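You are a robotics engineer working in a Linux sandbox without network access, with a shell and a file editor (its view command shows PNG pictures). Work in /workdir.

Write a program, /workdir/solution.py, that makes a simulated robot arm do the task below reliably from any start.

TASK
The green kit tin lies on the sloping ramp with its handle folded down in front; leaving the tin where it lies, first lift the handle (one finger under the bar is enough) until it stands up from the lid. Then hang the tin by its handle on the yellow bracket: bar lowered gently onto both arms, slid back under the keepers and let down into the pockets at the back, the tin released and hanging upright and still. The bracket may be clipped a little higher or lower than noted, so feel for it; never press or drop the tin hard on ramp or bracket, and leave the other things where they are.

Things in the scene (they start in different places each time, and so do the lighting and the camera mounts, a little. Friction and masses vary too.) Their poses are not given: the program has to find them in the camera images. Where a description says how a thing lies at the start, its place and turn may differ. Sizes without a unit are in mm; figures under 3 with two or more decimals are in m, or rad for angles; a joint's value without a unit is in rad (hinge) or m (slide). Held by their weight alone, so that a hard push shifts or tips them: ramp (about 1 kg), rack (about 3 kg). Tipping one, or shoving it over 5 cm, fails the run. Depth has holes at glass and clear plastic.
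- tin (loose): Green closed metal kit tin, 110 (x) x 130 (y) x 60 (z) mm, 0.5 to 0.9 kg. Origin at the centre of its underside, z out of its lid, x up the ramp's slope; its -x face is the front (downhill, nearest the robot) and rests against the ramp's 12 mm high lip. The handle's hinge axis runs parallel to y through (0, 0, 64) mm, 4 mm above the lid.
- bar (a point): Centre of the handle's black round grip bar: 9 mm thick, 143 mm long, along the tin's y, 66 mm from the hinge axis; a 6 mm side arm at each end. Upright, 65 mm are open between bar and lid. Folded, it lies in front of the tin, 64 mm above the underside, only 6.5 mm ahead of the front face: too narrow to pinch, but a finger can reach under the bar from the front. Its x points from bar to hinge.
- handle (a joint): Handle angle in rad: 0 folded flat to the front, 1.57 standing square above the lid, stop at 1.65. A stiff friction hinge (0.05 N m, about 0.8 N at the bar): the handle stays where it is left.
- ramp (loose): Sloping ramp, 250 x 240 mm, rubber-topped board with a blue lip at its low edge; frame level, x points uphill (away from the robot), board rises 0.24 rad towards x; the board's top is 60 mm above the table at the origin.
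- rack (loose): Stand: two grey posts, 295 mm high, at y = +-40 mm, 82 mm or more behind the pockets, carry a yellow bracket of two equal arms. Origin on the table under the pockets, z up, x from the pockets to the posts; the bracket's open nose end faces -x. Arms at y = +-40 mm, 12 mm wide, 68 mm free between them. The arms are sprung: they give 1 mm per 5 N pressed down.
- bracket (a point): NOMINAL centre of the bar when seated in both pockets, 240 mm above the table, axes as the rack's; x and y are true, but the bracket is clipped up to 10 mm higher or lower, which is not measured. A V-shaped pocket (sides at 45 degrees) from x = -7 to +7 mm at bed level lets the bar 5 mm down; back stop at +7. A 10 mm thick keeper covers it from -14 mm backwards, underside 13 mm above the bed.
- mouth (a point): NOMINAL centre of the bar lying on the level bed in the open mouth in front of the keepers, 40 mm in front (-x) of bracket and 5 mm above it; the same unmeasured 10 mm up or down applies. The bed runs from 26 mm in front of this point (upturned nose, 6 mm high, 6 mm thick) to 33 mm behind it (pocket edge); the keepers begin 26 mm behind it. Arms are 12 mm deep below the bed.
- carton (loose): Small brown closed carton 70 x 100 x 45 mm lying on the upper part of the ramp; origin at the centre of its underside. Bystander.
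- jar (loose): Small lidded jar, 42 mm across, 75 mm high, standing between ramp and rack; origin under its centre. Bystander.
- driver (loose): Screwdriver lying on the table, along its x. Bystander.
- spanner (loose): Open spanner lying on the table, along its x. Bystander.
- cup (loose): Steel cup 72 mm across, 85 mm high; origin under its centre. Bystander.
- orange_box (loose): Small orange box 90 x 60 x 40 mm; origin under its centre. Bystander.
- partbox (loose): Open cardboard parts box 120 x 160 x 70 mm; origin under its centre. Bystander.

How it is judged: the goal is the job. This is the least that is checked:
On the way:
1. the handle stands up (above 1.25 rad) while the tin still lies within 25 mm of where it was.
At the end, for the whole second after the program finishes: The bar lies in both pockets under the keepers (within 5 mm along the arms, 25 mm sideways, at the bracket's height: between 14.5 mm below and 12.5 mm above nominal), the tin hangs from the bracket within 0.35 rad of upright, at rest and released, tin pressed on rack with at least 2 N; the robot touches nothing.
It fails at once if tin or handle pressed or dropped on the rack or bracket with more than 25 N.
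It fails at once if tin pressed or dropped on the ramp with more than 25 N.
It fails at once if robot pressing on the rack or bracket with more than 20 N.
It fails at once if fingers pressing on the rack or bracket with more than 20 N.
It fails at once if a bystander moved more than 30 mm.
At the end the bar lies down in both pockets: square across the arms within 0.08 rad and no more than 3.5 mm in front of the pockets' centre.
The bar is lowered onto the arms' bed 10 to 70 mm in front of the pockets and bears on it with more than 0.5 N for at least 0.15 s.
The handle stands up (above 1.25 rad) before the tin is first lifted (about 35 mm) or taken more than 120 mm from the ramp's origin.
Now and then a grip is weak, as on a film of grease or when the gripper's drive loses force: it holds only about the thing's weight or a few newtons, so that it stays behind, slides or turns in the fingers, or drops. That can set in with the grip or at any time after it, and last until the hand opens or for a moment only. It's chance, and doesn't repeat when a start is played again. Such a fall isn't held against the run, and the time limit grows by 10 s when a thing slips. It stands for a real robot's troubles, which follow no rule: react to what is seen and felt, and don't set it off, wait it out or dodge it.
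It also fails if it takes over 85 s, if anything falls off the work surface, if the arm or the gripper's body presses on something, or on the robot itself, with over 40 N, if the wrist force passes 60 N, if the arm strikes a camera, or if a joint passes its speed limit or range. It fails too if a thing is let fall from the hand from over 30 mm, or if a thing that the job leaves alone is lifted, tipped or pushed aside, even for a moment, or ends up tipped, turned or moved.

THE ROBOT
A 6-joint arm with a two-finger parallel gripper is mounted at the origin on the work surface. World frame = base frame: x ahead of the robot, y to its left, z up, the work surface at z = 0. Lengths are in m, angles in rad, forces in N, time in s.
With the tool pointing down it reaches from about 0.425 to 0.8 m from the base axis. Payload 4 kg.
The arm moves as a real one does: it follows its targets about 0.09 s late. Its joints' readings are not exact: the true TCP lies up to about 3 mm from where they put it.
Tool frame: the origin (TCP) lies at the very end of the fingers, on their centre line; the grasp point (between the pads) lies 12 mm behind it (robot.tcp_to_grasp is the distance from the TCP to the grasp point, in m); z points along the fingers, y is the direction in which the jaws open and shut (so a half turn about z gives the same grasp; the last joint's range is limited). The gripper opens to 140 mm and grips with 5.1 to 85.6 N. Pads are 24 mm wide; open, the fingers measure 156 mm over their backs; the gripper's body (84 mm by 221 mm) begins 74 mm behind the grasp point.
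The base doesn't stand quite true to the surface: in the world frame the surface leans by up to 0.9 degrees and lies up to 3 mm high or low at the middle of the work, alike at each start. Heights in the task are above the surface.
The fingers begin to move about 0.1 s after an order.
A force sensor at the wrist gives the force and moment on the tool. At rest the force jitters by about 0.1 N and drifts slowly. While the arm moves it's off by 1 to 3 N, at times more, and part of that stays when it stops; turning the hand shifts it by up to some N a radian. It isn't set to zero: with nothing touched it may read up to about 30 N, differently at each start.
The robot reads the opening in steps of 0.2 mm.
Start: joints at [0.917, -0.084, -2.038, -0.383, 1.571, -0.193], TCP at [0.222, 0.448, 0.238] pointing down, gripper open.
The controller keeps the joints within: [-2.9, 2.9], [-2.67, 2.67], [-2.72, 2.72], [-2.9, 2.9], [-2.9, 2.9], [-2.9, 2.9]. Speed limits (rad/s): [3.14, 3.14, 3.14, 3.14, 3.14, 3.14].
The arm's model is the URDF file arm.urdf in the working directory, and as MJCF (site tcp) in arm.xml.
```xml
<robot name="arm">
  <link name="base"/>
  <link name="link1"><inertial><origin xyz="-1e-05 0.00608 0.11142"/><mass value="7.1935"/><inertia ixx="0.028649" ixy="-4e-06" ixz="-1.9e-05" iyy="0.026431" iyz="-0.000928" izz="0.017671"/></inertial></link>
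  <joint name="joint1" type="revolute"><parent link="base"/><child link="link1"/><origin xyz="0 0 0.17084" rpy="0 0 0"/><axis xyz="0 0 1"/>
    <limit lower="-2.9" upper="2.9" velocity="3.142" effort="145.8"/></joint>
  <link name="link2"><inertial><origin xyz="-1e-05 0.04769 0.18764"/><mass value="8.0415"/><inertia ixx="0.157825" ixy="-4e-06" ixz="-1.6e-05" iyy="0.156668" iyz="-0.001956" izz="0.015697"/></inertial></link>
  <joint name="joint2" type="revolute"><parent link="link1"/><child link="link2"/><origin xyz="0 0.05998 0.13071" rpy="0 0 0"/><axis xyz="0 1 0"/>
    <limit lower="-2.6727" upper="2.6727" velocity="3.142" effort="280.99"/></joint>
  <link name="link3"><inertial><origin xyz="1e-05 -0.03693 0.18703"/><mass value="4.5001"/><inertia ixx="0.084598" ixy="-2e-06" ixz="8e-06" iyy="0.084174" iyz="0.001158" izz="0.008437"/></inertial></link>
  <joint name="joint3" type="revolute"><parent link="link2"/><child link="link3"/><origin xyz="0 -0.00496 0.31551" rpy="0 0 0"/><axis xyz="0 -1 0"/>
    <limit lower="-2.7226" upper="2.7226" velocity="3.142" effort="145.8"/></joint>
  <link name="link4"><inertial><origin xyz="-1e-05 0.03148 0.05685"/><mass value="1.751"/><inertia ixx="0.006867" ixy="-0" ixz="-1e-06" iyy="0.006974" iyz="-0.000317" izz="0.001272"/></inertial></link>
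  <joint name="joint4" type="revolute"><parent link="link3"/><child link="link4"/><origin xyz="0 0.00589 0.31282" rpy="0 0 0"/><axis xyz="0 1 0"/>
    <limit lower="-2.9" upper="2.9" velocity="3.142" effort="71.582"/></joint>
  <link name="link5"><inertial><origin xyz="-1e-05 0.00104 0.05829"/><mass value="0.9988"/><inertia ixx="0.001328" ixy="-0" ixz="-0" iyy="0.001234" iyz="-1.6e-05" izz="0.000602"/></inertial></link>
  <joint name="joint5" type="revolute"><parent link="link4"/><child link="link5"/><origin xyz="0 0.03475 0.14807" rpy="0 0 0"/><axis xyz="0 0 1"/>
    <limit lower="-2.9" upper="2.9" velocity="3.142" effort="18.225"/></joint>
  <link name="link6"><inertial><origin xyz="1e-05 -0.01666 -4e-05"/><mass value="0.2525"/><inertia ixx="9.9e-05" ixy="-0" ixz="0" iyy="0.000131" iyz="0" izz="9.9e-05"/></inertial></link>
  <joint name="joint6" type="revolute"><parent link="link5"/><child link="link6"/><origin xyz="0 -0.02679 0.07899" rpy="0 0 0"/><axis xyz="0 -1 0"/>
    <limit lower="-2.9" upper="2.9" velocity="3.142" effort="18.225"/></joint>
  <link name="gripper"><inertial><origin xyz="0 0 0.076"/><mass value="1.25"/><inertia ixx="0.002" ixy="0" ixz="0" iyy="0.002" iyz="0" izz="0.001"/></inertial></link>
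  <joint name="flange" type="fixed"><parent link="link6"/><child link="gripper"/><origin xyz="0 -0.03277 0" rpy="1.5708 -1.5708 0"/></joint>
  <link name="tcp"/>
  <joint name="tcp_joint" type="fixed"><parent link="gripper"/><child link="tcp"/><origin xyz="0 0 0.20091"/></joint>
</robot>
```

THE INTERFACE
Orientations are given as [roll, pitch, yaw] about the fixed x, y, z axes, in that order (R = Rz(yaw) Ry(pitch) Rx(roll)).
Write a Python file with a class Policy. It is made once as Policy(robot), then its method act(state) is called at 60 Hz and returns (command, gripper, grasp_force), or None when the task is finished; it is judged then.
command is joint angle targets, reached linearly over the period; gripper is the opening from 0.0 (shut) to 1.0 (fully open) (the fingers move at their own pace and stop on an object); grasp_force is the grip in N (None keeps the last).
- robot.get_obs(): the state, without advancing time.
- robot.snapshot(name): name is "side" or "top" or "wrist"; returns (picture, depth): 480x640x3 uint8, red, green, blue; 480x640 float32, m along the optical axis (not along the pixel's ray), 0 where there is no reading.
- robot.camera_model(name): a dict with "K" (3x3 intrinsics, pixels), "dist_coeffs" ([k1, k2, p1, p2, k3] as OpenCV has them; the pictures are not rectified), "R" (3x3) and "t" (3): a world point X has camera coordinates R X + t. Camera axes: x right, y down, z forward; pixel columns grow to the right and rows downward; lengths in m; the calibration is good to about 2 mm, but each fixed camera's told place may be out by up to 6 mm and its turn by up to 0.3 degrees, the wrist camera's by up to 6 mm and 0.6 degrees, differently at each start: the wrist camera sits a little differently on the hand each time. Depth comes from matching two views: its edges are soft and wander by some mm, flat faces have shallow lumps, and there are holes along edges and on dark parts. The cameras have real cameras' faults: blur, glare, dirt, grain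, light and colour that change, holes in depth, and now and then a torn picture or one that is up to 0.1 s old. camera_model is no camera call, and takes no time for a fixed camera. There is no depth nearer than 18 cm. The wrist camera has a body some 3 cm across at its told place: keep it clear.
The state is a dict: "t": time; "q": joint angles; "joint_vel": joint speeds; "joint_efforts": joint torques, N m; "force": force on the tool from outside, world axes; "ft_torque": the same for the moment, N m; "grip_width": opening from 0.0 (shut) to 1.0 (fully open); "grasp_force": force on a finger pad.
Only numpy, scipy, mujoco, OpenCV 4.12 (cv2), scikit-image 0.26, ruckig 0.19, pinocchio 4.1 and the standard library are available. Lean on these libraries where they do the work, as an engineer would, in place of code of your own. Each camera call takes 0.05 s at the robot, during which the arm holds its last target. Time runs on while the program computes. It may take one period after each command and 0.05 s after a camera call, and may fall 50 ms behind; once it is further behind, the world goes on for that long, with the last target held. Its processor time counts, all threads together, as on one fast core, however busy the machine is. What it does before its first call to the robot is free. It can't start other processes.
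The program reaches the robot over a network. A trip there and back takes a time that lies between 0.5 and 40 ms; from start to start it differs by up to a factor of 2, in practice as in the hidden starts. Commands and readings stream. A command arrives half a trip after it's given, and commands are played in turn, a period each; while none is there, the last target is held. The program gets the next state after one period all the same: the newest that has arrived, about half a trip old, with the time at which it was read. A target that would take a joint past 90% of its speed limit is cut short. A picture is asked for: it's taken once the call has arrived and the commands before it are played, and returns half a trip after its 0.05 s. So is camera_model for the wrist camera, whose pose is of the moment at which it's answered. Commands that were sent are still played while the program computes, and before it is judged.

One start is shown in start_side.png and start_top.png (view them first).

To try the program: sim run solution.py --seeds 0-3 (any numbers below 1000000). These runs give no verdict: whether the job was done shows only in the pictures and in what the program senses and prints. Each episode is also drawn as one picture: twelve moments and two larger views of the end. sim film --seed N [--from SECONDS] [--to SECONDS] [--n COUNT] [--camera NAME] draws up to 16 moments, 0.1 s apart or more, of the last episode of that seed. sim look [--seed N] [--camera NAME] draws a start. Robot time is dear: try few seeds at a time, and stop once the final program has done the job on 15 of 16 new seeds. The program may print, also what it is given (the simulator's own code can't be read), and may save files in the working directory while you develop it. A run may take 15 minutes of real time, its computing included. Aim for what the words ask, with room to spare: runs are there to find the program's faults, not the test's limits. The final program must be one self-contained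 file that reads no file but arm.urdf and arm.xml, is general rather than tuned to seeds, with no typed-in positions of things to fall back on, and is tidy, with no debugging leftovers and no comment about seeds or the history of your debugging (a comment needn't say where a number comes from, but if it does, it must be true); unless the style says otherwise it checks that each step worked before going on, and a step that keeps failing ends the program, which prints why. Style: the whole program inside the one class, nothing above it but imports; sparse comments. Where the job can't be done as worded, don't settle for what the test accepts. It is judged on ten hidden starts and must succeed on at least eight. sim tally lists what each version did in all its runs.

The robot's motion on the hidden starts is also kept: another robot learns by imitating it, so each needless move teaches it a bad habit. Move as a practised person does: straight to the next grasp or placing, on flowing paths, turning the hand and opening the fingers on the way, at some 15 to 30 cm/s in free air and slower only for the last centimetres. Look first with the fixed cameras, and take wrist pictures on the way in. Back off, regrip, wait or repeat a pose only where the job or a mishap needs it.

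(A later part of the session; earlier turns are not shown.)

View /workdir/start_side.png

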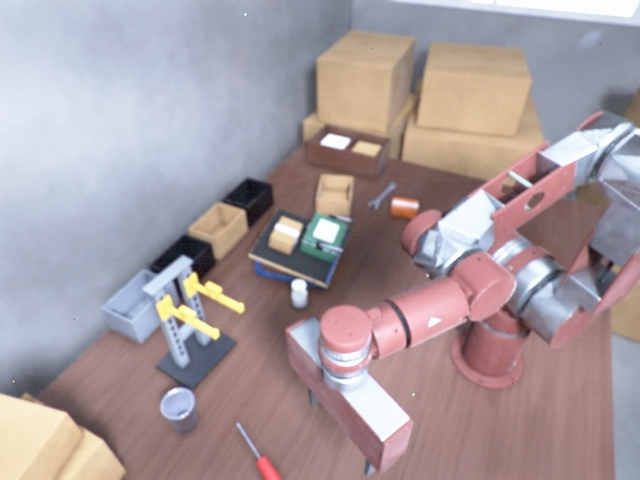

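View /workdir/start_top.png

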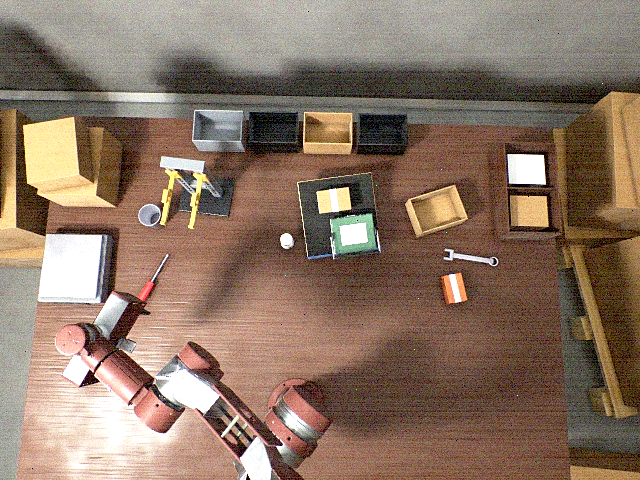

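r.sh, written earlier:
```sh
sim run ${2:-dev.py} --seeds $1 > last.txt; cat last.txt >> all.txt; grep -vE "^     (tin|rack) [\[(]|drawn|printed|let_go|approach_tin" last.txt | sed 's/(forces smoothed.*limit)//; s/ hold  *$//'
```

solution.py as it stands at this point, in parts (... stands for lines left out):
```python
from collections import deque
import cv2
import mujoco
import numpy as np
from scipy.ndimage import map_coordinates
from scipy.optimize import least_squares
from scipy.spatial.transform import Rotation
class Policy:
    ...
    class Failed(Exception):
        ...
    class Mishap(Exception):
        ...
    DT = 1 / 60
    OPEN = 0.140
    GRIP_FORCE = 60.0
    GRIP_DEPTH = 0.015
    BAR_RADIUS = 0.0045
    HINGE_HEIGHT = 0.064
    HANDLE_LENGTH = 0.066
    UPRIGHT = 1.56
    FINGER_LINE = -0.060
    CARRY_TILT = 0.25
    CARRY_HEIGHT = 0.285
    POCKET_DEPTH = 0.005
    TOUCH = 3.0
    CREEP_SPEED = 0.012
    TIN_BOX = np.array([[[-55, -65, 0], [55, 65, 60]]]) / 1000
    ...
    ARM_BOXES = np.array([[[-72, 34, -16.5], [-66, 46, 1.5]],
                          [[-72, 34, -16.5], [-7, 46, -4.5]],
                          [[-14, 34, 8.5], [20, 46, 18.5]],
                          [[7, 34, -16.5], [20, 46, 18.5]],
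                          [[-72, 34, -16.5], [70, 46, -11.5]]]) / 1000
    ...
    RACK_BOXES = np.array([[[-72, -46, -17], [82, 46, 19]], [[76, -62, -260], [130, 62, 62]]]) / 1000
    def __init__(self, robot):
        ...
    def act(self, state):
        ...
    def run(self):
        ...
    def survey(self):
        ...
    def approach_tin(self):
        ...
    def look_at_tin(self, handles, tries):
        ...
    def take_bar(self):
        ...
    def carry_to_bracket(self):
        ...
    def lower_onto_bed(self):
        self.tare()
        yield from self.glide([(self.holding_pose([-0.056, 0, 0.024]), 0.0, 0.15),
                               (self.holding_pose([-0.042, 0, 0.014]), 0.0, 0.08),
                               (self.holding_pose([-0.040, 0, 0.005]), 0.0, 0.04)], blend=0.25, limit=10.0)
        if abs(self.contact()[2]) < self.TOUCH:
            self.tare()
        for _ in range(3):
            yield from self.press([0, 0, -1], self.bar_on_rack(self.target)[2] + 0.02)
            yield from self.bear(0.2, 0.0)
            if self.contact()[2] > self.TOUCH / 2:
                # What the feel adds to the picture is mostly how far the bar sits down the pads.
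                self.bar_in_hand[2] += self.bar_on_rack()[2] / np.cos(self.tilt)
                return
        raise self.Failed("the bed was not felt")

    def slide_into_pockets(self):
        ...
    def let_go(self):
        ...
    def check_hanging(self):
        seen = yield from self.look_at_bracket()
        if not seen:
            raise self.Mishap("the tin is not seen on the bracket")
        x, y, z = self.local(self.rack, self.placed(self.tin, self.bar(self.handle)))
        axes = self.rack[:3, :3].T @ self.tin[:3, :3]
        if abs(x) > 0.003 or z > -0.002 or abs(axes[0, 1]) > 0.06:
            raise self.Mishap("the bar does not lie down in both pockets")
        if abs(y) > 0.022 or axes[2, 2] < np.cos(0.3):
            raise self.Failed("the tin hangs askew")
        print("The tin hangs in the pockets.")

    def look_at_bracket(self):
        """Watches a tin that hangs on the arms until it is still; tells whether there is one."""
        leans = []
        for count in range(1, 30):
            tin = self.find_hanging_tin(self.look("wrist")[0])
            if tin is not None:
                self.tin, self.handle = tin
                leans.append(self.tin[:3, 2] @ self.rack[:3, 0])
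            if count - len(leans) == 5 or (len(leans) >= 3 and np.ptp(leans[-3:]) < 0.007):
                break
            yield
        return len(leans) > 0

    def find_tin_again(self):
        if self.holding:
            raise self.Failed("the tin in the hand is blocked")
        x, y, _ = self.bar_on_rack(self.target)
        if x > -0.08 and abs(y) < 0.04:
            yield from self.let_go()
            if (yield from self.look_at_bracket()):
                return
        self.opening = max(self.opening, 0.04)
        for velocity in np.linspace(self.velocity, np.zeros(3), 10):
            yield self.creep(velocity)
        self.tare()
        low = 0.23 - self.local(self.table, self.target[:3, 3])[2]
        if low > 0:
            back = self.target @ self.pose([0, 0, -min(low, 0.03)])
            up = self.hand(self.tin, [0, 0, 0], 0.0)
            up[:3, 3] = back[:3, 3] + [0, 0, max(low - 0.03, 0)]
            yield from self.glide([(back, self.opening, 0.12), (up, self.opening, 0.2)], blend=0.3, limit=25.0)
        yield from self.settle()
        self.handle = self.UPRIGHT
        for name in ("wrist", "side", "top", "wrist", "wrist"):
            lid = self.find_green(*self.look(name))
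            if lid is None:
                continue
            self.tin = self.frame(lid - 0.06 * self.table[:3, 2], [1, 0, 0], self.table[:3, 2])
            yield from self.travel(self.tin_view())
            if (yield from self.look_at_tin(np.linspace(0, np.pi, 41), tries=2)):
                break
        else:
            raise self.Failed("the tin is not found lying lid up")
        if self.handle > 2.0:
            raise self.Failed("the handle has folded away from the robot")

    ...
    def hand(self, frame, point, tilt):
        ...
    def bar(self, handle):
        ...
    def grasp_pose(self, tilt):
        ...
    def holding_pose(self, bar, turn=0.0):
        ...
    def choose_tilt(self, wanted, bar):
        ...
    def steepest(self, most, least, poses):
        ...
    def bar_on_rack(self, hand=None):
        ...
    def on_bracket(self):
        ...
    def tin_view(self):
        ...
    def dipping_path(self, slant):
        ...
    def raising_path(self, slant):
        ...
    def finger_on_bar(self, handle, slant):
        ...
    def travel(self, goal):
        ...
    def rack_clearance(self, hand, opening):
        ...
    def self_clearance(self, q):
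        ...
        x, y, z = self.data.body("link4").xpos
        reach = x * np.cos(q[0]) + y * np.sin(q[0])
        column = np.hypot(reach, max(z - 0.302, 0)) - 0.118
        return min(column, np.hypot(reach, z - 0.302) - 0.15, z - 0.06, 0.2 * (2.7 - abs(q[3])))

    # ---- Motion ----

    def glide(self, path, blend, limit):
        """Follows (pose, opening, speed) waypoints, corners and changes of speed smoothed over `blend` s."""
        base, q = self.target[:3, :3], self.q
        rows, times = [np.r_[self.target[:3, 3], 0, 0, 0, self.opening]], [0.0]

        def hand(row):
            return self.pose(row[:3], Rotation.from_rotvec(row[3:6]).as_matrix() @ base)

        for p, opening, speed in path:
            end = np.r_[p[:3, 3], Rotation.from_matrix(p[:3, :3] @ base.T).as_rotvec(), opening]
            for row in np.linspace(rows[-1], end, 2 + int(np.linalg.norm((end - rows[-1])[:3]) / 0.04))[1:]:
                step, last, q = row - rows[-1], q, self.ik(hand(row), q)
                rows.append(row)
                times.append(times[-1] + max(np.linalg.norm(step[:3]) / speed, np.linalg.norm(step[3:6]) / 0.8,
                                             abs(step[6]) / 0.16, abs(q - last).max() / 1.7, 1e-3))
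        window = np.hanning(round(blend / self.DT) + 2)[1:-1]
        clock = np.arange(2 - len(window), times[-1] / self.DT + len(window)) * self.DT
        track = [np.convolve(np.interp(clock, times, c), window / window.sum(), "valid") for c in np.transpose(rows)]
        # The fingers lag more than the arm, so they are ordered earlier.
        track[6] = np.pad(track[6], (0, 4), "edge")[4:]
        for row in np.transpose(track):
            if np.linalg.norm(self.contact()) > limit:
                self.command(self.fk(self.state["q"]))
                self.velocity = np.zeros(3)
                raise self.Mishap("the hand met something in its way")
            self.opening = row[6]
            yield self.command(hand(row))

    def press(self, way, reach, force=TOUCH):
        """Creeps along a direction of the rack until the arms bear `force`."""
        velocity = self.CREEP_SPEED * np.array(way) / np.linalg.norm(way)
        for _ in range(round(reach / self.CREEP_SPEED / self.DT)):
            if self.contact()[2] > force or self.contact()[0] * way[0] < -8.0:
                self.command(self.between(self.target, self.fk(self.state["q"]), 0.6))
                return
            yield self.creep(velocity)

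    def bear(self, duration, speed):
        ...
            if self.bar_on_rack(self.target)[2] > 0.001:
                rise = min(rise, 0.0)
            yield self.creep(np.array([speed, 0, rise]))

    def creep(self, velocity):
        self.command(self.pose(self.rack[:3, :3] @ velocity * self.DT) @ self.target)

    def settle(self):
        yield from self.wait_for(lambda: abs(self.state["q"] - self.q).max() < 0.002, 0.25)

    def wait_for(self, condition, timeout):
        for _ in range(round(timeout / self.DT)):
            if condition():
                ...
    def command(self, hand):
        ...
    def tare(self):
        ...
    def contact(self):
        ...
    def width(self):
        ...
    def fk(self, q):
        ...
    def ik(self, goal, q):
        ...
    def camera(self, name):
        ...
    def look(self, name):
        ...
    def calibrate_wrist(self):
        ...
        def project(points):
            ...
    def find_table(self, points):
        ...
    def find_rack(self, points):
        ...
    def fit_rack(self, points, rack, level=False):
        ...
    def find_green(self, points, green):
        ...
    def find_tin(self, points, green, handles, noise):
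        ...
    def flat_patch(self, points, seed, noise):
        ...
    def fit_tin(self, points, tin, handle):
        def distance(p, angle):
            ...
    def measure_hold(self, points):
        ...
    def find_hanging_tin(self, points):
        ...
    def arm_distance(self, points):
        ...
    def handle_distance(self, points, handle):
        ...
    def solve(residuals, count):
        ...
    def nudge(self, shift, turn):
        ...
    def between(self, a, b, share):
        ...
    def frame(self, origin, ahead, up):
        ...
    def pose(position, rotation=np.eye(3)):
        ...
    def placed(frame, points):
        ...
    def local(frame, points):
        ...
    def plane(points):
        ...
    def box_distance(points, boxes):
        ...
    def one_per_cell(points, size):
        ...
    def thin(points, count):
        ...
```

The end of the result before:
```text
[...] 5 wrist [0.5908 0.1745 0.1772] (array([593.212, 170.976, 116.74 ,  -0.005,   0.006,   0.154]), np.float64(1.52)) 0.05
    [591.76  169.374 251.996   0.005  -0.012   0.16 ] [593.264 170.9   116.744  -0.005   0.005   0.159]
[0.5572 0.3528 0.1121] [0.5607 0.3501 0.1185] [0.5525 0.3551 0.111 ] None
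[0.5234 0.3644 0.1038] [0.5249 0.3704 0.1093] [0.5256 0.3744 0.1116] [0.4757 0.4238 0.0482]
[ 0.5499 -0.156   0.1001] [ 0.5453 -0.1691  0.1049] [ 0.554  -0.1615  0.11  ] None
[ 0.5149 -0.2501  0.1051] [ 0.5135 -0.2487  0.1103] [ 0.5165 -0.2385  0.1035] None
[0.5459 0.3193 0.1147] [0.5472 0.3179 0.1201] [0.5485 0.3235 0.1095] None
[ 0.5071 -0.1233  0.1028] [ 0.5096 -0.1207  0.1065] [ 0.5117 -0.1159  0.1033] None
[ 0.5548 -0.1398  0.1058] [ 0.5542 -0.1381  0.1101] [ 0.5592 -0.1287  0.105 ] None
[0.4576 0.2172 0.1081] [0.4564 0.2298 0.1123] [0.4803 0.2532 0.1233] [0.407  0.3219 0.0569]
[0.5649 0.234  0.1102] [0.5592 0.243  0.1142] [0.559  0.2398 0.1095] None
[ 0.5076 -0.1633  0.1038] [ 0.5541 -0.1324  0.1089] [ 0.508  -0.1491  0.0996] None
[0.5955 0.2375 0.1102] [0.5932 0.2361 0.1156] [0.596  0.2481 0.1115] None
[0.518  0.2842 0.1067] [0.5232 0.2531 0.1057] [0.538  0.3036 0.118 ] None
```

```bash
cd /workdir; cat > ed8.py <<'E'
exec(open('ed1.py').read().split("rep('''")[0])
block("        yield from self.glide([(self.holding_pose([-0.056","        if abs(self.contact()[2])",'''        stops = [([-0.056, 0, 0.024], 0.15), ([-0.042, 0, 0.014], 0.08), ([-0.040, 0, 0.005], 0.04)]
        yield from self.glide([(self.holding_pose(bar), 0.0, speed) for bar, speed in stops], blend=0.25, limit=12.0,
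                              until=lambda: self.contact()[2] > 4.5 and self.bar_on_rack()[0] > -0.056)
''')
rep("def glide(self, path, blend, limit):","def glide(self, path, blend, limit, until=lambda: False):")
rep('''                self.command(self.fk(self.state["q"]))
                self.velocity = np.zeros(3)
                raise self.Mishap("the hand met something in its way")
''','''                self.halt()
                raise self.Mishap("the hand met something in its way")
            if until():
                return self.halt()
''')
rep('''                self.command(self.between(self.target, self.fk(self.state["q"]), 0.6))
                return
''','''                return self.halt()
''')
rep('''    def settle(self):''','''    def halt(self):
        """Takes back most of the lead that the target has over the arm."""
        self.command(self.between(self.target, self.fk(self.state["q"]), 0.7))
        self.velocity = np.zeros(3)

    def settle(self):''')
open('solution.py','w').write(s)
E
python ed8.py
python mkdev.py "{'203431':('carry',0,.5),'208776':('carry',.6,.4),'254594':('carry',1.3,.4),'167036':('lower',.45,.4)}"; sh r.sh 4-7 inj.py
```

```text
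seed 4: ran (17.95 s, 0.38 s of it while the program computed)
  peaks : {'wrist_N': 7.89, 'joint_speed': 0.53}
    4.28 take_bar bar [-160.1  536.7  -64.6] F [-1.5 -0.3 -0.1] w 8.0 g 60
    4.9 s: the bar slipped out of the fingers
    6.51 find_tin_again bar [-159.9  536.2    8.5] F [-0.5 -0.5 -1.3] w 139.8 g 0
    8.20 take_bar bar [-160.   535.4  -64.4] F [0.5 0.2 0.8] w 8.0 g 60
    11.47 carry_to_bracket bar [-109.2  -10.8   22.9] F [-0.2  0.1 -5.9] w 7.8 g 60 hold (array([ -0.8,  -0. , -14.4]), 0.228, -0.007) 
    13.45 lower_onto_bed bar [-39.5  -0.2  -0. ] F [-0.2  0.5  4. ] w 7.8 g 60
    15.23 slide_into_pockets bar [-0.2 -0.2 -4.8] F [1.3 0.1 3.5] w 7.8 g 60
    The tin hangs in the pockets.
    16.48 check_hanging bar [-16.    0.9  59.5] F [-0.6  0.1  6.6] w 80.1 g 0 hold [-0.6  2.3 -5.3] 
    ID 203431
seed 5: ran (20.16 s, 0.81 s of it while the program computed)
  peaks : {'wrist_N': 9.49, 'joint_speed': 0.54}
    6.26 take_bar bar [ -71.2 -289.4  -59.4] F [ 0.2 -0.2 -0.6] w 8.0 g 60
    7.4 s: the bar slipped out of the fingers
    9.06 find_tin_again bar [-204.3 -250.9  -38.3] F [ 0.4 -1.3 -0.3] w 139.7 g 0
    10.81 take_bar bar [-186.9 -264.6 -104.3] F [ 1.1 -0.5 -0.5] w 8.0 g 60
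    13.11 carry_to_bracket bar [-107.5   -2.5   22.4] F [ 0.3  0.5 -7.7] w 7.8 g 60 hold (array([  0. ,   0. , -14.8]), 0.15, 0.0) 
    15.13 lower_onto_bed bar [-39.4   0.2  -0. ] F [-0.3 -0.5  3.7] w 7.8 g 60
    16.90 slide_into_pockets bar [-0.2  0.2 -4.8] F [ 0.8 -1.   3.3] w 7.8 g 60
    The tin hangs in the pockets.
    18.69 check_hanging bar [-11.7   0.7  60.8] F [-0.1 -0.5  7.3] w 80.1 g 0 hold [-0.8  1.2 -5.4] 
    ID 208776
seed 6: ran (18.86 s, 0.6 s of it while the program computed)
  peaks : {'wrist_N': 8.18, 'joint_speed': 0.58}
    5.12 take_bar bar [-178.9  368.7  -73.3] F [-0.8 -0.4 -0.1] w 8.0 g 60
    7.0 s: the bar slipped out of the fingers
    8.62 find_tin_again bar [-177.1  189.9  -54.2] F [-0.1  1.4 -0.8] w 139.7 g 0
    10.31 take_bar bar [-163.2  200.1 -119.2] F [ 0.  -0.7  0. ] w 8.0 g 60
    12.34 carry_to_bracket bar [-111.2  -11.4   23.6] F [ 0.6 -0.8 -6.4] w 7.8 g 60 hold (array([ -0.6,  -0. , -14.2]), 0.15, 0.0) 
    14.38 lower_onto_bed bar [-39.5  -0.2  -0. ] F [ 0.2 -0.2  3.6] w 7.8 g 60
    16.12 slide_into_pockets bar [-0.3 -0.2 -4.7] F [ 1.4 -0.1  3.1] w 7.8 g 60
    The tin hangs in the pockets.
    17.39 check_hanging bar [-11.2   1.   60.9] F [0.  0.2 6.8] w 80.1 g 0 hold [-0.8  1.2 -5.3] 
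    ID 254594
seed 7: stopped at 19.62 s: the program stopped with an error, or used up its computing time (19.62 s, 2.27 s of it while the program computed)
  peaks : {'wrist_N': 7.6, 'joint_speed': 0.54}
    Traceback (most recent call last):
      File "/workdir/inj.py", line 833, in act
        o=Dev.act(s,st);ph,dt,dur=PLAN[s.id]
      File "/workdir/inj.py", line 812, in act
        print('ID',s.id);pickle.dump((s.log,s.robot.pics,s.robot.models,s.ev),open('/workdir/data/r%s.pkl'%s.id,'wb'))
                         ~~~~~~~~~~~^^^^^^^^^^^^^^^^^^^^^^^^^^^^^^^^^^^^^^^^^^^^^^^^^^^^^^^^^^^^^^^^^^^^^^^^^^^^^^^^^^
    OSError: [Errno 27] File too large
    6.27 take_bar bar [-115.4 -289.9  -72.6] F [-0.9  1.1  0.6] w 8.0 g 60
    8.57 carry_to_bracket bar [-110.6  -18.7   22.3] F [ 0.2  0.1 -5.7] w 7.8 g 60 hold (array([ -1.7,  -0. , -14.6]), 0.231, -0.004) 
    9.48 lower_onto_bed bar [-47.2  -0.5   0.1] F [-0.6 -0.4  7.1] w 9.6 g 0
    9.6 s: the bar slipped out of the fingers
    14.68 find_tin_again bar [-62.   -0.4  59.7] F [ 0.  -0.1  5.7] w 80.1 g 0
    16.04 take_bar bar [-54.3  -0.8  -0.3] F [-0.7  0.4  0.8] w 8.0 g 60
    18.12 slide_into_pockets bar [-0.2 -0.6 -5.9] F [-0.1  0.7  3. ] w 7.8 g 60
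    The tin hangs in the pockets.
    19.55 check_hanging bar [-19.7  -0.8  57.2] F [-0.1  0.1 -0.1] w 80.1 g 0 hold [-0.5  0.5 -5.3] 
    ID 167036
4 run
```

```bash
cd /workdir; cat > ed9.py <<'E'
exec(open('ed1.py').read().split("rep('''")[0])
rep('''        seen = yield from self.look_at_bracket()
        if not seen:''','''        if not (yield from self.look_at_bracket(sway=0.007)):''')
rep("def look_at_bracket(self):","def look_at_bracket(self, sway):")
rep("np.ptp(leans[-3:]) < 0.007","np.ptp(leans[-3:]) < sway")
rep("if (yield from self.look_at_bracket()):","if (yield from self.look_at_bracket(sway=0.06)):")
open('solution.py','w').write(s)
E
python ed9.py; cat solution.py; awk 'length>120' solution.py
```

```text
from collections import deque

import cv2
import mujoco
import numpy as np
from scipy.ndimage import map_coordinates
from scipy.optimize import least_squares
from scipy.spatial.transform import Rotation


class Policy:
    """Raises the tin's handle with one finger, takes it by the bar and hangs it on the bracket.

    Poses are 4x4 matrices. The rack's frame has its origin over the pockets, at the height of the
    centre of a bar that lies on the bed. Steps are generators that yield once per control period.
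    """

    class Failed(Exception):
        """The job cannot go on."""

    class Mishap(Exception):
        """A step went wrong, and the tin has to be taken again."""

    DT = 1 / 60
    OPEN = 0.140
    GRIP_FORCE = 60.0
    GRIP_DEPTH = 0.015
    BAR_RADIUS = 0.0045
    HINGE_HEIGHT = 0.064
    HANDLE_LENGTH = 0.066
    UPRIGHT = 1.56
    FINGER_LINE = -0.060
    CARRY_TILT = 0.25
    CARRY_HEIGHT = 0.285
    POCKET_DEPTH = 0.005
    TOUCH = 3.0
    CREEP_SPEED = 0.012
    TIN_BOX = np.array([[[-55, -65, 0], [55, 65, 60]]]) / 1000
    # Nose, bed, keeper, back stop and shank of the left arm.
    ARM_BOXES = np.array([[[-72, 34, -16.5], [-66, 46, 1.5]],
                          [[-72, 34, -16.5], [-7, 46, -4.5]],
                          [[-14, 34, 8.5], [20, 46, 18.5]],
                          [[7, 34, -16.5], [20, 46, 18.5]],
                          [[-72, 34, -16.5], [70, 46, -11.5]]]) / 1000
    # Bracket and stand as obstacles.
    RACK_BOXES = np.array([[[-72, -46, -17], [82, 46, 19]], [[76, -62, -260], [130, 62, 62]]]) / 1000

    def __init__(self, robot):
        self.robot = robot
        self.model = mujoco.MjModel.from_xml_path("arm.xml")
        self.data = mujoco.MjData(self.model)
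        self.state = robot.get_obs()
        self.q = np.array(self.state["q"])
        self.target = self.fk(self.q)
        self.velocity = np.zeros(3)
        self.opening = self.OPEN
        self.holding = False
        self.bar_in_hand = np.array([0, 0, -self.GRIP_DEPTH])
        self.tilt, self.roll = self.CARRY_TILT, 0.0
        self.forces = deque([self.state["force"]], maxlen=6)
        self.rest_force = self.state["force"]
        self.table = self.rack = self.tin = self.handle = None
        self.cameras = {}
        self.job = self.run()

    def act(self, state):
        self.state = state
        self.forces.append(state["force"])
        try:
            if self.holding and self.width() < self.BAR_RADIUS:
                self.holding = False
                self.job.throw(self.Mishap("the bar slipped out of the fingers"))
            else:
                next(self.job)
        except StopIteration:
            return None
        except (self.Failed, self.Mishap) as why:
            print(f"Giving up: {why}")
            return None
        return self.q.copy(), self.opening / self.OPEN, self.GRIP_FORCE

    # ---- The job ----

    def run(self):
        self.survey()
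        yield from self.approach_tin()
        for _ in range(5):
            try:
                yield from self.take_bar()
                if not self.on_bracket():
                    yield from self.carry_to_bracket()
                    yield from self.lower_onto_bed()
                yield from self.slide_into_pockets()
                yield from self.let_go()
                yield from self.check_hanging()
                return
            except self.Mishap as why:
                print(f"{self.state['t']:.1f} s: {why}")
                yield from self.find_tin_again()
        raise self.Failed("the tin could not be hung in five tries")

    def survey(self):
        for _ in range(5):
            points, green = self.look("top")
            self.table = self.find_table(points)
            self.rack = self.find_rack(points)
            tin = self.find_tin(points, green, [0.0], 0.005)
            if self.rack is not None and tin is not None:
                self.tin, self.handle = tin
                break
        else:
            raise self.Failed("the top camera does not show both tin and rack")
        if not any(self.calibrate_wrist() for _ in range(3)):
            print("The fingertips were not made out; using the wrist camera's told place.")

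    def approach_tin(self):
        seen = self.tin
        yield from self.travel(self.tin_view())
        if not (yield from self.look_at_tin(np.linspace(0, 0.8, 17), tries=5)):
            raise self.Failed("the wrist camera does not show the tin")
        # Most of the top camera's error is the same for tin and rack.
        shift = self.tin[:3, 3] - seen[:3, 3]
        self.rack[:3, 3] += shift
        self.table[:3, 3] += shift

    def look_at_tin(self, handles, tries):
        yield from self.settle()
        for _ in range(tries):
            points, green = self.look("wrist")
            near = (abs(self.local(self.tin, points) - [0, 0, 0.09]) < [0.11, 0.11, 0.06]).all(1)
            tin = self.find_tin(points[near], green[near], handles, 0.003)
            if tin is not None:
                self.tin, self.handle = tin
                return True
            yield
        return False

    def take_bar(self):
        self.tilt = self.steepest(self.CARRY_TILT, 0.0, lambda tilt: [self.grasp_pose(tilt)])
        self.bar_in_hand, self.roll = np.array([0, 0, -self.GRIP_DEPTH]), 0.0
        if self.on_bracket() or self.handle > 1.4:
            grasp = self.grasp_pose(self.tilt)
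            opening = 0.04 + 2 * self.HANDLE_LENGTH * abs(np.cos(self.handle))
            path = [(grasp @ self.pose([0, 0, -0.035]), opening, 0.18), (grasp, opening, 0.08),
                    (grasp, 2 * self.BAR_RADIUS, 0.08)]
        else:
            slant = self.steepest(0.44, 0.1, lambda tilt: [p for p, _, _ in self.dipping_path(tilt)])
            path = self.dipping_path(slant) + self.raising_path(slant)
        if not self.on_bracket() and min(self.rack_clearance(p, w) for p, w, _ in path) < 0.004:
            raise self.Failed("the tin lies too close to the rack to be reached")
        self.tare()
        yield from self.glide(path, blend=0.25, limit=14.0)
        for _ in range(3):
            self.opening = 0.0
            if (yield from self.wait_for(lambda: self.state["grasp_force"] > 0.6 * self.GRIP_FORCE, 0.6)):
                break
            print(f"{self.state['t']:.1f} s: the grip is weak")
            self.opening = 0.03
            yield from self.wait_for(lambda: self.width() > 0.025, 0.6)
        else:
            raise self.Mishap("the fingers do not grip")
        if abs(self.width() - 2 * self.BAR_RADIUS) > 0.003:
            raise self.Mishap("the bar is not between the pads")
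        self.holding = True

    def carry_to_bracket(self):
        front = [-0.110, -0.008, 0.028]
        self.choose_tilt(self.tilt, front)
        lifted = self.pose(0.045 * self.tin[:3, 2]) @ self.target
        x, y, _ = self.bar_on_rack(lifted)
        stops = [np.array(front)]
        if x > -0.125:
            stops.insert(0, np.array([-0.125, np.clip(y, -0.14, 0.14), front[2]]))
        # The tin is brought upright and above the other things before it has gone far sideways.
        start = np.array([x, y, self.CARRY_HEIGHT - self.local(self.table, self.rack[:3, 3])[2]])
        way = (stops[0] - start) * [1, 1, 0]
        stops.insert(0, start + way * min(0.5, 0.05 / np.linalg.norm(way)))
        gone = np.cumsum(np.linalg.norm(np.diff([start] + stops, axis=0), axis=1))
        heading = self.tin[:3, 0] @ self.rack[:3, :3]
        turns = np.arctan2(heading[1], heading[0]) * (1 - gone / gone[-1])
        path = [(self.holding_pose(stop, turn), 0.0, 0.26) for stop, turn in zip(stops, turns)]
        yield from self.glide([(lifted, 0.0, 0.14)] + path, blend=0.45, limit=25.0)
        yield from self.settle()
        for _ in range(5):
            points = self.look("wrist")[0]
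            rack = self.fit_rack(points, self.rack, level=True)
            if rack is not None:
                break
            yield
        else:
            raise self.Failed("the wrist camera does not show the bracket")
        self.rack = rack
        self.measure_hold(points)

    def lower_onto_bed(self):
        self.tare()
        stops = [([-0.056, 0, 0.024], 0.15), ([-0.042, 0, 0.014], 0.08), ([-0.040, 0, 0.005], 0.04)]
        yield from self.glide([(self.holding_pose(bar), 0.0, speed) for bar, speed in stops], blend=0.25, limit=12.0,
                              until=lambda: self.contact()[2] > 4.5 and self.bar_on_rack()[0] > -0.056)
        if abs(self.contact()[2]) < self.TOUCH:
            self.tare()
        for _ in range(3):
            yield from self.press([0, 0, -1], self.bar_on_rack(self.target)[2] + 0.02)
            yield from self.bear(0.2, 0.0)
            if self.contact()[2] > self.TOUCH / 2:
                # What the feel adds to the picture is mostly how far the bar sits down the pads.
                self.bar_in_hand[2] += self.bar_on_rack()[2] / np.cos(self.tilt)
                return
        raise self.Failed("the bed was not felt")

    def slide_into_pockets(self):
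        while (gap := -0.001 - self.bar_on_rack(self.target)[0]) > 0 and self.contact()[0] > -8.0:
            yield from self.bear(self.DT, min(0.045, 0.01 + 3 * gap, self.velocity[0] + 0.004))
        yield from self.press([0, 0, -1], 0.009)
        # A bar that is borne too high lies on a flank of the pocket: follow the flank down.
        for way in (1, -1):
            if self.bar_on_rack()[2] > 0.0015 - self.POCKET_DEPTH:
                yield from self.press([way, 0, -1], 0.004, self.contact()[2] + self.TOUCH)

    def let_go(self):
        self.holding = False
        self.opening = max(self.opening, 0.04)
        if not (yield from self.wait_for(lambda: self.width() > 0.016, 1.0)):
            raise self.Failed("the fingers do not open")
        height = self.bar_on_rack(self.target)[2]
        if height < 0.05:
            away = self.target @ self.pose([0, 0, height - 0.06])
            yield from self.glide([(away, 0.08, 0.16)], blend=0.3, limit=25.0)
        yield from self.settle()

    def check_hanging(self):
        if not (yield from self.look_at_bracket(sway=0.007)):
            raise self.Mishap("the tin is not seen on the bracket")
        x, y, z = self.local(self.rack, self.placed(self.tin, self.bar(self.handle)))
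        axes = self.rack[:3, :3].T @ self.tin[:3, :3]
        if abs(x) > 0.003 or z > -0.002 or abs(axes[0, 1]) > 0.06:
            raise self.Mishap("the bar does not lie down in both pockets")
        if abs(y) > 0.022 or axes[2, 2] < np.cos(0.3):
            raise self.Failed("the tin hangs askew")
        print("The tin hangs in the pockets.")

    def look_at_bracket(self, sway):
        """Watches a tin that hangs on the arms until it is still; tells whether there is one."""
        leans = []
        for count in range(1, 30):
            tin = self.find_hanging_tin(self.look("wrist")[0])
            if tin is not None:
                self.tin, self.handle = tin
                leans.append(self.tin[:3, 2] @ self.rack[:3, 0])
            if count - len(leans) == 5 or (len(leans) >= 3 and np.ptp(leans[-3:]) < sway):
                break
            yield
        return len(leans) > 0

    def find_tin_again(self):
        if self.holding:
            raise self.Failed("the tin in the hand is blocked")
        x, y, _ = self.bar_on_rack(self.target)
        if x > -0.08 and abs(y) < 0.04:
            yield from self.let_go()
            if (yield from self.look_at_bracket(sway=0.06)):
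                return
        self.opening = max(self.opening, 0.04)
        for velocity in np.linspace(self.velocity, np.zeros(3), 10):
            yield self.creep(velocity)
        self.tare()
        low = 0.23 - self.local(self.table, self.target[:3, 3])[2]
        if low > 0:
            back = self.target @ self.pose([0, 0, -min(low, 0.03)])
            up = self.hand(self.tin, [0, 0, 0], 0.0)
            up[:3, 3] = back[:3, 3] + [0, 0, max(low - 0.03, 0)]
            yield from self.glide([(back, self.opening, 0.12), (up, self.opening, 0.2)], blend=0.3, limit=25.0)
        yield from self.settle()
        self.handle = self.UPRIGHT
        for name in ("wrist", "side", "top", "wrist", "wrist"):
            lid = self.find_green(*self.look(name))
            if lid is None:
                continue
            self.tin = self.frame(lid - 0.06 * self.table[:3, 2], [1, 0, 0], self.table[:3, 2])
            yield from self.travel(self.tin_view())
            if (yield from self.look_at_tin(np.linspace(0, np.pi, 41), tries=2)):
                break
        else:
            raise self.Failed("the tin is not found lying lid up")
        if self.handle > 2.0:
            raise self.Failed("the handle has folded away from the robot")

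    # ---- Poses and paths ----

    def hand(self, frame, point, tilt):
        """The hand with its TCP at a point of the frame, jaws along x, fingers tilted towards +x."""
        down = np.array([[0, 1, 0], [1, 0, 0], [0, 0, -1]])
        return frame @ self.pose(point, Rotation.from_rotvec([0, -tilt, 0]).as_matrix() @ down)

    def bar(self, handle):
        return np.array([-self.HANDLE_LENGTH * np.cos(handle), 0,
                         self.HINGE_HEIGHT + self.HANDLE_LENGTH * np.sin(handle)])

    def grasp_pose(self, tilt):
        handle = self.handle if self.on_bracket() else self.UPRIGHT
        return self.hand(self.tin, self.bar(handle), tilt) @ self.pose([0, 0, self.GRIP_DEPTH])

    def holding_pose(self, bar, turn=0.0):
        """The hand that holds the bar level at a point of the rack's frame."""
        frame = self.rack @ self.pose(bar, Rotation.from_rotvec([0, 0, turn]).as_matrix())
        unroll = self.pose([0, 0, 0], Rotation.from_rotvec([0, -self.roll, 0]).as_matrix())
        return self.hand(frame, [0, 0, 0], self.tilt) @ unroll @ self.pose(-self.bar_in_hand)

    def choose_tilt(self, wanted, bar):
        """Keeps the hand's body above the rack's posts and the wrist away from the base."""
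        self.tilt = self.steepest(np.clip(wanted, 0.15, 0.45), 0.15, lambda tilt: [self.hand(self.rack, bar, tilt)])

    def steepest(self, most, least, poses):
        """The greatest tilt whose poses keep the wrist clear of the arm's base."""
        for tilt in np.arange(most, least, -0.02):
            if all(self.self_clearance(self.ik(p, self.q)) > 0.015 for p in poses(tilt)):
                return tilt
        return least

    def bar_on_rack(self, hand=None):
        hand = self.fk(self.state["q"]) if hand is None else hand
        return self.local(self.rack, self.placed(hand, self.bar_in_hand))

    def on_bracket(self):
        x, y, z = self.local(self.rack, self.placed(self.tin, self.bar(self.handle)))
        return -0.07 < x < 0.015 and abs(y) < 0.035 and abs(z) < 0.015

    def tin_view(self):
        point, most = ([-0.012, -0.008, 0.135], 0.32) if self.handle < 0.5 else ([-0.012, -0.008, 0.18], 0.16)
        return self.hand(self.tin, point, self.steepest(most, -0.1, lambda tilt: [self.hand(self.tin, point, tilt)]))
< truncated lines 331-509 >
...told["dist_coeffs"])[:, 0]
            self.cameras[name] = dict(told, place=place, stride=stride, rays=np.c_[rays, np.ones(len(rays))])
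        return self.cameras[name]

    def look(self, name):
        """The work area's points in the world frame, and how green each one is."""
        camera = self.camera(name)
        picture, depth = (image[::camera["stride"], ::camera["stride"]] for image in self.robot.snapshot(name))
        points = self.placed(camera["place"], camera["rays"] * depth.reshape(-1, 1))
        keep = depth.ravel() > 0
        if name == "wrist":
            keep &= (points[:, 2] > 0.004) | (abs(points[:, 0]) > 0.016)
            points = self.placed(self.fk(self.robot.get_obs()["q"]), points)
        keep &= (points[:, 0] > 0.15) & (points[:, 0] < 0.85) & (abs(points[:, 1]) < 0.55)
        green = (picture[..., 1].astype(float) - picture[..., 0]).ravel() / 255
        return points[keep], green[keep]

    def calibrate_wrist(self):
        """Shifts the wrist camera until the open pads' outlines fall on the picture's edges."""
        camera = self.camera("wrist")
        picture = cv2.GaussianBlur(self.robot.snapshot("wrist")[0].astype(np.float32), (0, 0), 1.0)
        gradient = np.stack([cv2.Sobel(picture, -1, 1, 0), cv2.Sobel(picture, -1, 0, 1)])

        def project(points):
            seen = self.local(camera["place"], points.reshape(-1, 3))
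            pixels = cv2.projectPoints(seen, np.zeros(3), np.zeros(3), camera["K"], camera["dist_coeffs"])[0]
            return pixels.reshape(*points.shape[:-1], 2)

        edges = []
        for y in (-self.OPEN / 2, self.OPEN / 2):
            for ends in (([-0.010, y, 0], [0.010, y, 0]), ([-0.012, y, -0.002], [-0.012, y, -0.016])):
                points = np.linspace(*ends, 12)
                pixels = project(points)
                du, dv = (pixels[-1] - pixels[0]) / np.linalg.norm(pixels[-1] - pixels[0])
                slopes = np.stack([(project(points - 1e-3 * axis) - pixels) / 1e-3 for axis in np.eye(3)], -1)
                edges.append((pixels, slopes, np.sqrt(np.linalg.norm(dv * gradient[0] - du * gradient[1], axis=-1))))
        shift = np.zeros(3)
        for span in (0.009, 0.0015):
            shifts = shift + np.stack(np.meshgrid(*[np.linspace(-span, span, 15)] * 3), -1).reshape(-1, 3)
            score = sum(map_coordinates(strength, (pixels[..., None] + slopes @ shifts.T).swapaxes(0, 1)[::-1],
                                        order=1).mean(0) for pixels, slopes, strength in edges)
            shift = shifts[score.argmax()]
            if span > 0.005 and (score.max() < 1.4 * np.median(score) or abs(shift).max() > 0.008):
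                return False
        camera["place"][:3, 3] += shift
        return True

    def find_table(self, points):
        points = points[::7]
        points = points[abs(points[:, 2]) < 0.025]
        centre, normal = self.plane(points)
        for band in (0.01, 0.005, 0.005):
            centre, normal = self.plane(points[abs((points - centre) @ normal) < band])
        return self.frame(centre, [1, 0, 0], normal)

    def find_rack(self, points):
        height = self.local(self.table, points)[:, 2]
        ahead = (points[:, 0] > 0.38) & (abs(points[:, 1]) < 0.46)
        top = points[ahead & (abs(height - 0.295) < 0.012)]
        if len(top) < 50:
            return None
        top = np.median(top, axis=0)
        arms = points[ahead & (abs(height - 0.245) < 0.035) & (np.linalg.norm(points - top, axis=1) < 0.26)]
        if len(arms) < 50:
            return None
        rack = self.frame(top, top - arms.mean(0), self.table[:3, 2])
        arms = self.local(rack, arms)
        arms = arms[abs(arms[:, 1]) < 0.06]
        nose = np.percentile(arms[:, 0], 1)
        bed = np.percentile(arms[arms[:, 0] < nose + 0.05, 2], 65)
        return self.fit_rack(points, rack @ self.pose([nose + 0.069, 0, bed + self.BAR_RADIUS]))

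    def fit_rack(self, points, rack, level=False):
        points = points[np.linalg.norm(points - rack[:3, 3], axis=1) < 0.11]
        x, y, z = self.local(rack, points).T
        bed = z[(abs(x + 0.04) < 0.014) & (abs(abs(y) - 0.04) < 0.02) & (abs(z) < 0.024)]
        if len(bed) < 10:
            return None
        rack = rack @ self.pose([0, 0, np.percentile(bed, 65) + self.BAR_RADIUS])
        for band in (0.018, 0.009, 0.004):
            near = self.local(rack, points)
            near = self.thin(near[(self.arm_distance(near) < band) & (near[:, 0] < 0.065)], 900)
            if len(near) < 80:
                return None
            both = min(np.sum(near[:, 1] > 0), np.sum(near[:, 1] < 0)) > 100
            turns = np.array([[level and both, 0, 0], [0, 0, 1]])
            fit = self.solve(lambda v: self.arm_distance(self.local(self.nudge(v[:3], v[3:] @ turns), near)), 5)
            rack = rack @ self.nudge(fit.x[:3], fit.x[3:] @ turns)
        return rack if np.median(abs(fit.fun)) < 0.002 else None

    def find_green(self, points, green):
        """Roughly the middle of the lid, from whatever part of the tin shows."""
        height = self.local(self.table, points)[:, 2]
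        points = points[(green > 0.07) & (height > 0.02) & (height < 0.2)]
        if len(points) < 40:
            return None
        points = self.thin(points, 400)
        close = np.linalg.norm(points[:, None] - points, axis=2) < 0.12
        points = points[close[close.sum(1).argmax()]]
        return np.r_[np.percentile(points[:, :2], [3, 97], axis=0).mean(0), np.percentile(points[:, 2], 70)]

    def find_tin(self, points, green, handles, noise):
        """Finds the greenest flat patch of the lid's size, then how the tin and its handle lie."""
        height = self.local(self.table, points)[:, 2]
        keep = np.flatnonzero((height > 0.04) & (height < 0.22) & (points[:, 0] > 0.25))
        keep = keep[self.one_per_cell(points[keep], 0.003)]
        dense, points, green = points, points[keep], green[keep]
        seeds = points[self.one_per_cell(points, 0.03)]
        patches = []
        while len(seeds):
            patch, seeds = self.flat_patch(points, seeds[0], noise), seeds[1:]
            if patch is not None:
                lid, size = patch
                half = np.r_[size / 2, 0.006]
                inside = (abs(self.local(lid, points)) < half).all(1)
                misfit = abs(size - 2 * self.TIN_BOX[0, 1, :2]).sum()
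                if misfit < 0.04:
                    patches.append((misfit - green[inside].mean(), lid))
                seeds = seeds[(abs(self.local(lid, seeds)) > half).any(1)]
        if not patches:
            return None
        lid = min(patches, key=lambda patch: patch[0])[1]
        around = points[np.linalg.norm(points - lid[:3, 3], axis=1) < 0.12]
        guesses = []
        for ahead in lid[:3, :2].T:
            for shift in (-0.008, 0, 0.008):
                tin = self.frame(lid[:3, 3], ahead * np.sign(ahead[0]), lid[:3, 2]) @ self.pose([shift, 0, -0.06])
                near = self.local(tin, around)
                near = near[near[:, 2] > 0.054]
                rest = near[self.box_distance(near, self.TIN_BOX) > 0.004]
                guesses += [(np.sum(self.handle_distance(rest, handle) < 0.004) - len(rest), tin, handle)
                            for handle in handles]
        return self.fit_tin(dense, *max(guesses, key=lambda guess: guess[0])[1:])

    def flat_patch(self, points, seed, noise):
        """Pose and size (short side along x) of the rectangle round the flat face that holds the seed."""
        distance = np.linalg.norm(points - seed, axis=1)
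        around, patch = points[distance < 0.17], points[distance < 0.025]
        if len(patch) < 100:
            return None
        centre, normal = self.plane(patch)
        if normal[2] < 0.8 or np.std((patch - centre) @ normal) > 0.0035:
            return None
        for _ in range(3):
            face = self.frame(centre, [1, 0, 0], normal)
            flat = self.local(face, around)
            flat = flat[abs(flat[:, 2]) < noise]
            u, v = np.clip(flat[:, :2] / 0.005 + 50, 0, 99).astype(int).T
            mask = np.zeros((100, 100), np.uint8)
            mask[u, v] = 1
            mask = cv2.morphologyEx(mask, cv2.MORPH_CLOSE, np.ones((9, 9), np.uint8))
            mask = cv2.morphologyEx(mask, cv2.MORPH_OPEN, np.ones((7, 7), np.uint8))
            labels = cv2.connectedComponents(mask)[1][u, v]
            flat = flat[labels == 1 + np.bincount(labels, minlength=2)[1:].argmax()]
            if len(flat) < 300:
                return None
            centre, normal = self.plane(self.placed(face, flat))
        middle, size, angle = cv2.minAreaRect(flat[:, :2].astype(np.float32))
        angle = np.radians(angle + 90 * (size[0] > size[1]))
        ahead = face[:3, :3] @ [np.cos(angle), np.sin(angle), 0]
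        return self.frame(self.placed(face, [*middle, 0]), ahead, normal), np.sort(size)

    def fit_tin(self, points, tin, handle):
        def distance(p, angle):
            return np.minimum(self.box_distance(p, self.TIN_BOX), self.handle_distance(p, angle))

        points = points[np.linalg.norm(points - self.placed(tin, [0, 0, 0.07]), axis=1) < 0.125]
        for band in (0.008, 0.004):
            near = self.local(tin, points)
            near = near[(near[:, 2] > 0.06 - band) & (distance(near, handle) < band)]
            inner = (abs(near[:, :2]) < [0.048, 0.058]).all(1) & (near[:, 2] < 0.075)
            if inner.sum() < 200:
                return None
            near = np.r_[self.thin(near[inner], 300), self.thin(near[~inner], 900)]
            fit = self.solve(lambda v: distance(self.local(self.nudge(v[:3], v[3:6]), near), handle + 15 * v[6]), 7)
            tin, handle = tin @ self.nudge(fit.x[:3], fit.x[3:6]), handle + 15 * fit.x[6]
        return (tin, handle) if np.median(abs(fit.fun)) < 0.0025 else None

    def measure_hold(self, points):
        """Finds from the lid how far the bar has slid or turned between the pads."""
        hand = self.fk(self.state["q"])
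        bar = self.placed(hand, self.bar_in_hand)
        near = self.local(self.frame(bar, self.rack[:3, 0], self.rack[:3, 2]), points)
        lid = points[(abs(near - [-0.01, 0.02, -0.075]) < [0.045, 0.035, 0.03]).all(1)]
        if len(lid) < 200:
            return
        centre, normal = self.plane(lid)
        tin = self.frame(bar - normal * ((bar - centre) @ normal + 0.06), hand[:3, 1], normal)
        for _ in range(2):
            fit = self.fit_tin(points, tin, self.UPRIGHT)
            if fit is None:
                return
            tin = fit[0]
        tin = np.linalg.inv(hand) @ tin
        hinge, along = self.placed(tin, [0, 0, self.HINGE_HEIGHT]), tin[:3, 1]
        if abs(hinge[1]) > 0.045:
            return
        self.roll = np.arctan2(-along[2], along[0])
        outward = np.array([np.sin(self.roll), 0, np.cos(self.roll)])
        self.bar_in_hand = hinge * [1, 0, 1] - outward * np.sqrt(self.HANDLE_LENGTH ** 2 - hinge[1] ** 2)
        plumb = self.placed(tin, self.TIN_BOX[0].mean(0)) - self.bar_in_hand
        self.choose_tilt(np.arctan2(-plumb[1], plumb @ outward), [-0.09, 0, 0.028])

    def find_hanging_tin(self, points):
        rack = self.fit_rack(points, self.rack)
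        if rack is None:
            return None
        self.rack = rack
        near = self.local(rack, points)
        x, y, z = near[:, 0], abs(near[:, 1]), near[:, 2]
        bar = x[(abs(x + 0.03) < 0.04) & (abs(z) < 0.008) & ((y < 0.028) | (abs(y - 0.059) < 0.008))]
        lid = near[(abs(near - [-0.02, 0, -0.072]) < [0.095, 0.09, 0.02]).all(1) & (x < 0.068)]
        if len(lid) < 500:
            return None
        centre, normal = self.plane(lid)
        along = np.median(bar) if len(bar) > 30 else np.percentile(lid[:, 0], 1) + self.TIN_BOX[0, 1, 0]
        above = np.array([along, np.percentile(lid[:, 1], 99) - self.TIN_BOX[0, 1, 1], 0])
        tin = rack @ self.frame(above - normal * ((above - centre) @ normal + 0.06), [1, 0, 0], normal)
        points = points[self.arm_distance(near) > 0.003]
        fit = self.fit_tin(points, tin, np.pi / 2)
        return fit and self.fit_tin(points, *fit)

    def arm_distance(self, points):
        return self.box_distance(np.c_[points[:, 0], abs(points[:, 1]), points[:, 2]], self.ARM_BOXES)

    def handle_distance(self, points, handle):
        x, y, z = points[:, 0], abs(points[:, 1]), points[:, 2] - self.HINGE_HEIGHT
        along, off = z * np.sin(handle) - x * np.cos(handle), z * np.cos(handle) + x * np.sin(handle)
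        bar = np.sqrt((along - self.HANDLE_LENGTH) ** 2 + off ** 2 + np.maximum(y - 0.069, 0) ** 2)
        side = np.sqrt((along - np.clip(along, 0, self.HANDLE_LENGTH)) ** 2 + off ** 2 + (y - 0.0705) ** 2)
        return np.minimum(bar - self.BAR_RADIUS, side - 0.003)

    # ---- Geometry ----

    @staticmethod
    def solve(residuals, count):
        """Robust fit of small corrections, lightly held at zero where the points say nothing."""
        return least_squares(lambda v: np.r_[residuals(v), 0.1 * v], np.zeros(count), loss="soft_l1",
                             f_scale=0.001, x_scale=0.01, ftol=3e-3, gtol=None, max_nfev=8)

    def nudge(self, shift, turn):
        """A small pose; the turn is given as its sweep 0.1 m from the axis."""
        return self.pose(shift, Rotation.from_rotvec(np.divide(turn, 0.1)).as_matrix())

    def between(self, a, b, share):
        turn = Rotation.from_matrix(b[:3, :3] @ a[:3, :3].T) ** share
        return self.pose(a[:3, 3] + share * (b[:3, 3] - a[:3, 3]), turn.as_matrix() @ a[:3, :3])

    def frame(self, origin, ahead, up):
        left = np.cross(up, ahead)
        left /= np.linalg.norm(left)
        return self.pose(origin, np.c_[np.cross(left, up), left, up])

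    @staticmethod
    def pose(position, rotation=np.eye(3)):
        matrix = np.eye(4)
        matrix[:3, :3], matrix[:3, 3] = rotation, position
        return matrix

    @staticmethod
    def placed(frame, points):
        return np.asarray(points) @ frame[:3, :3].T + frame[:3, 3]

    @staticmethod
    def local(frame, points):
        return (points - frame[:3, 3]) @ frame[:3, :3]

    @staticmethod
    def plane(points):
        normal = np.linalg.eigh(np.cov(points.T))[1][:, 0]
        return points.mean(0), normal * np.copysign(1, normal[2])

    @staticmethod
    def box_distance(points, boxes):
        beyond = np.maximum(boxes[:, 0, :, None] - points.T, points.T - boxes[:, 1, :, None])
        return (np.linalg.norm(np.maximum(beyond, 0), axis=1) + np.minimum(beyond.max(1), 0)).min(0)

    @staticmethod
    def one_per_cell(points, size):
        return np.unique(np.floor(points / size).astype(int) @ [1_000_000, 1000, 1], return_index=True)[1]

    @staticmethod
    def thin(points, count):
        return points[np.linspace(0, len(points) - 1, min(count, len(points))).astype(int)]
```

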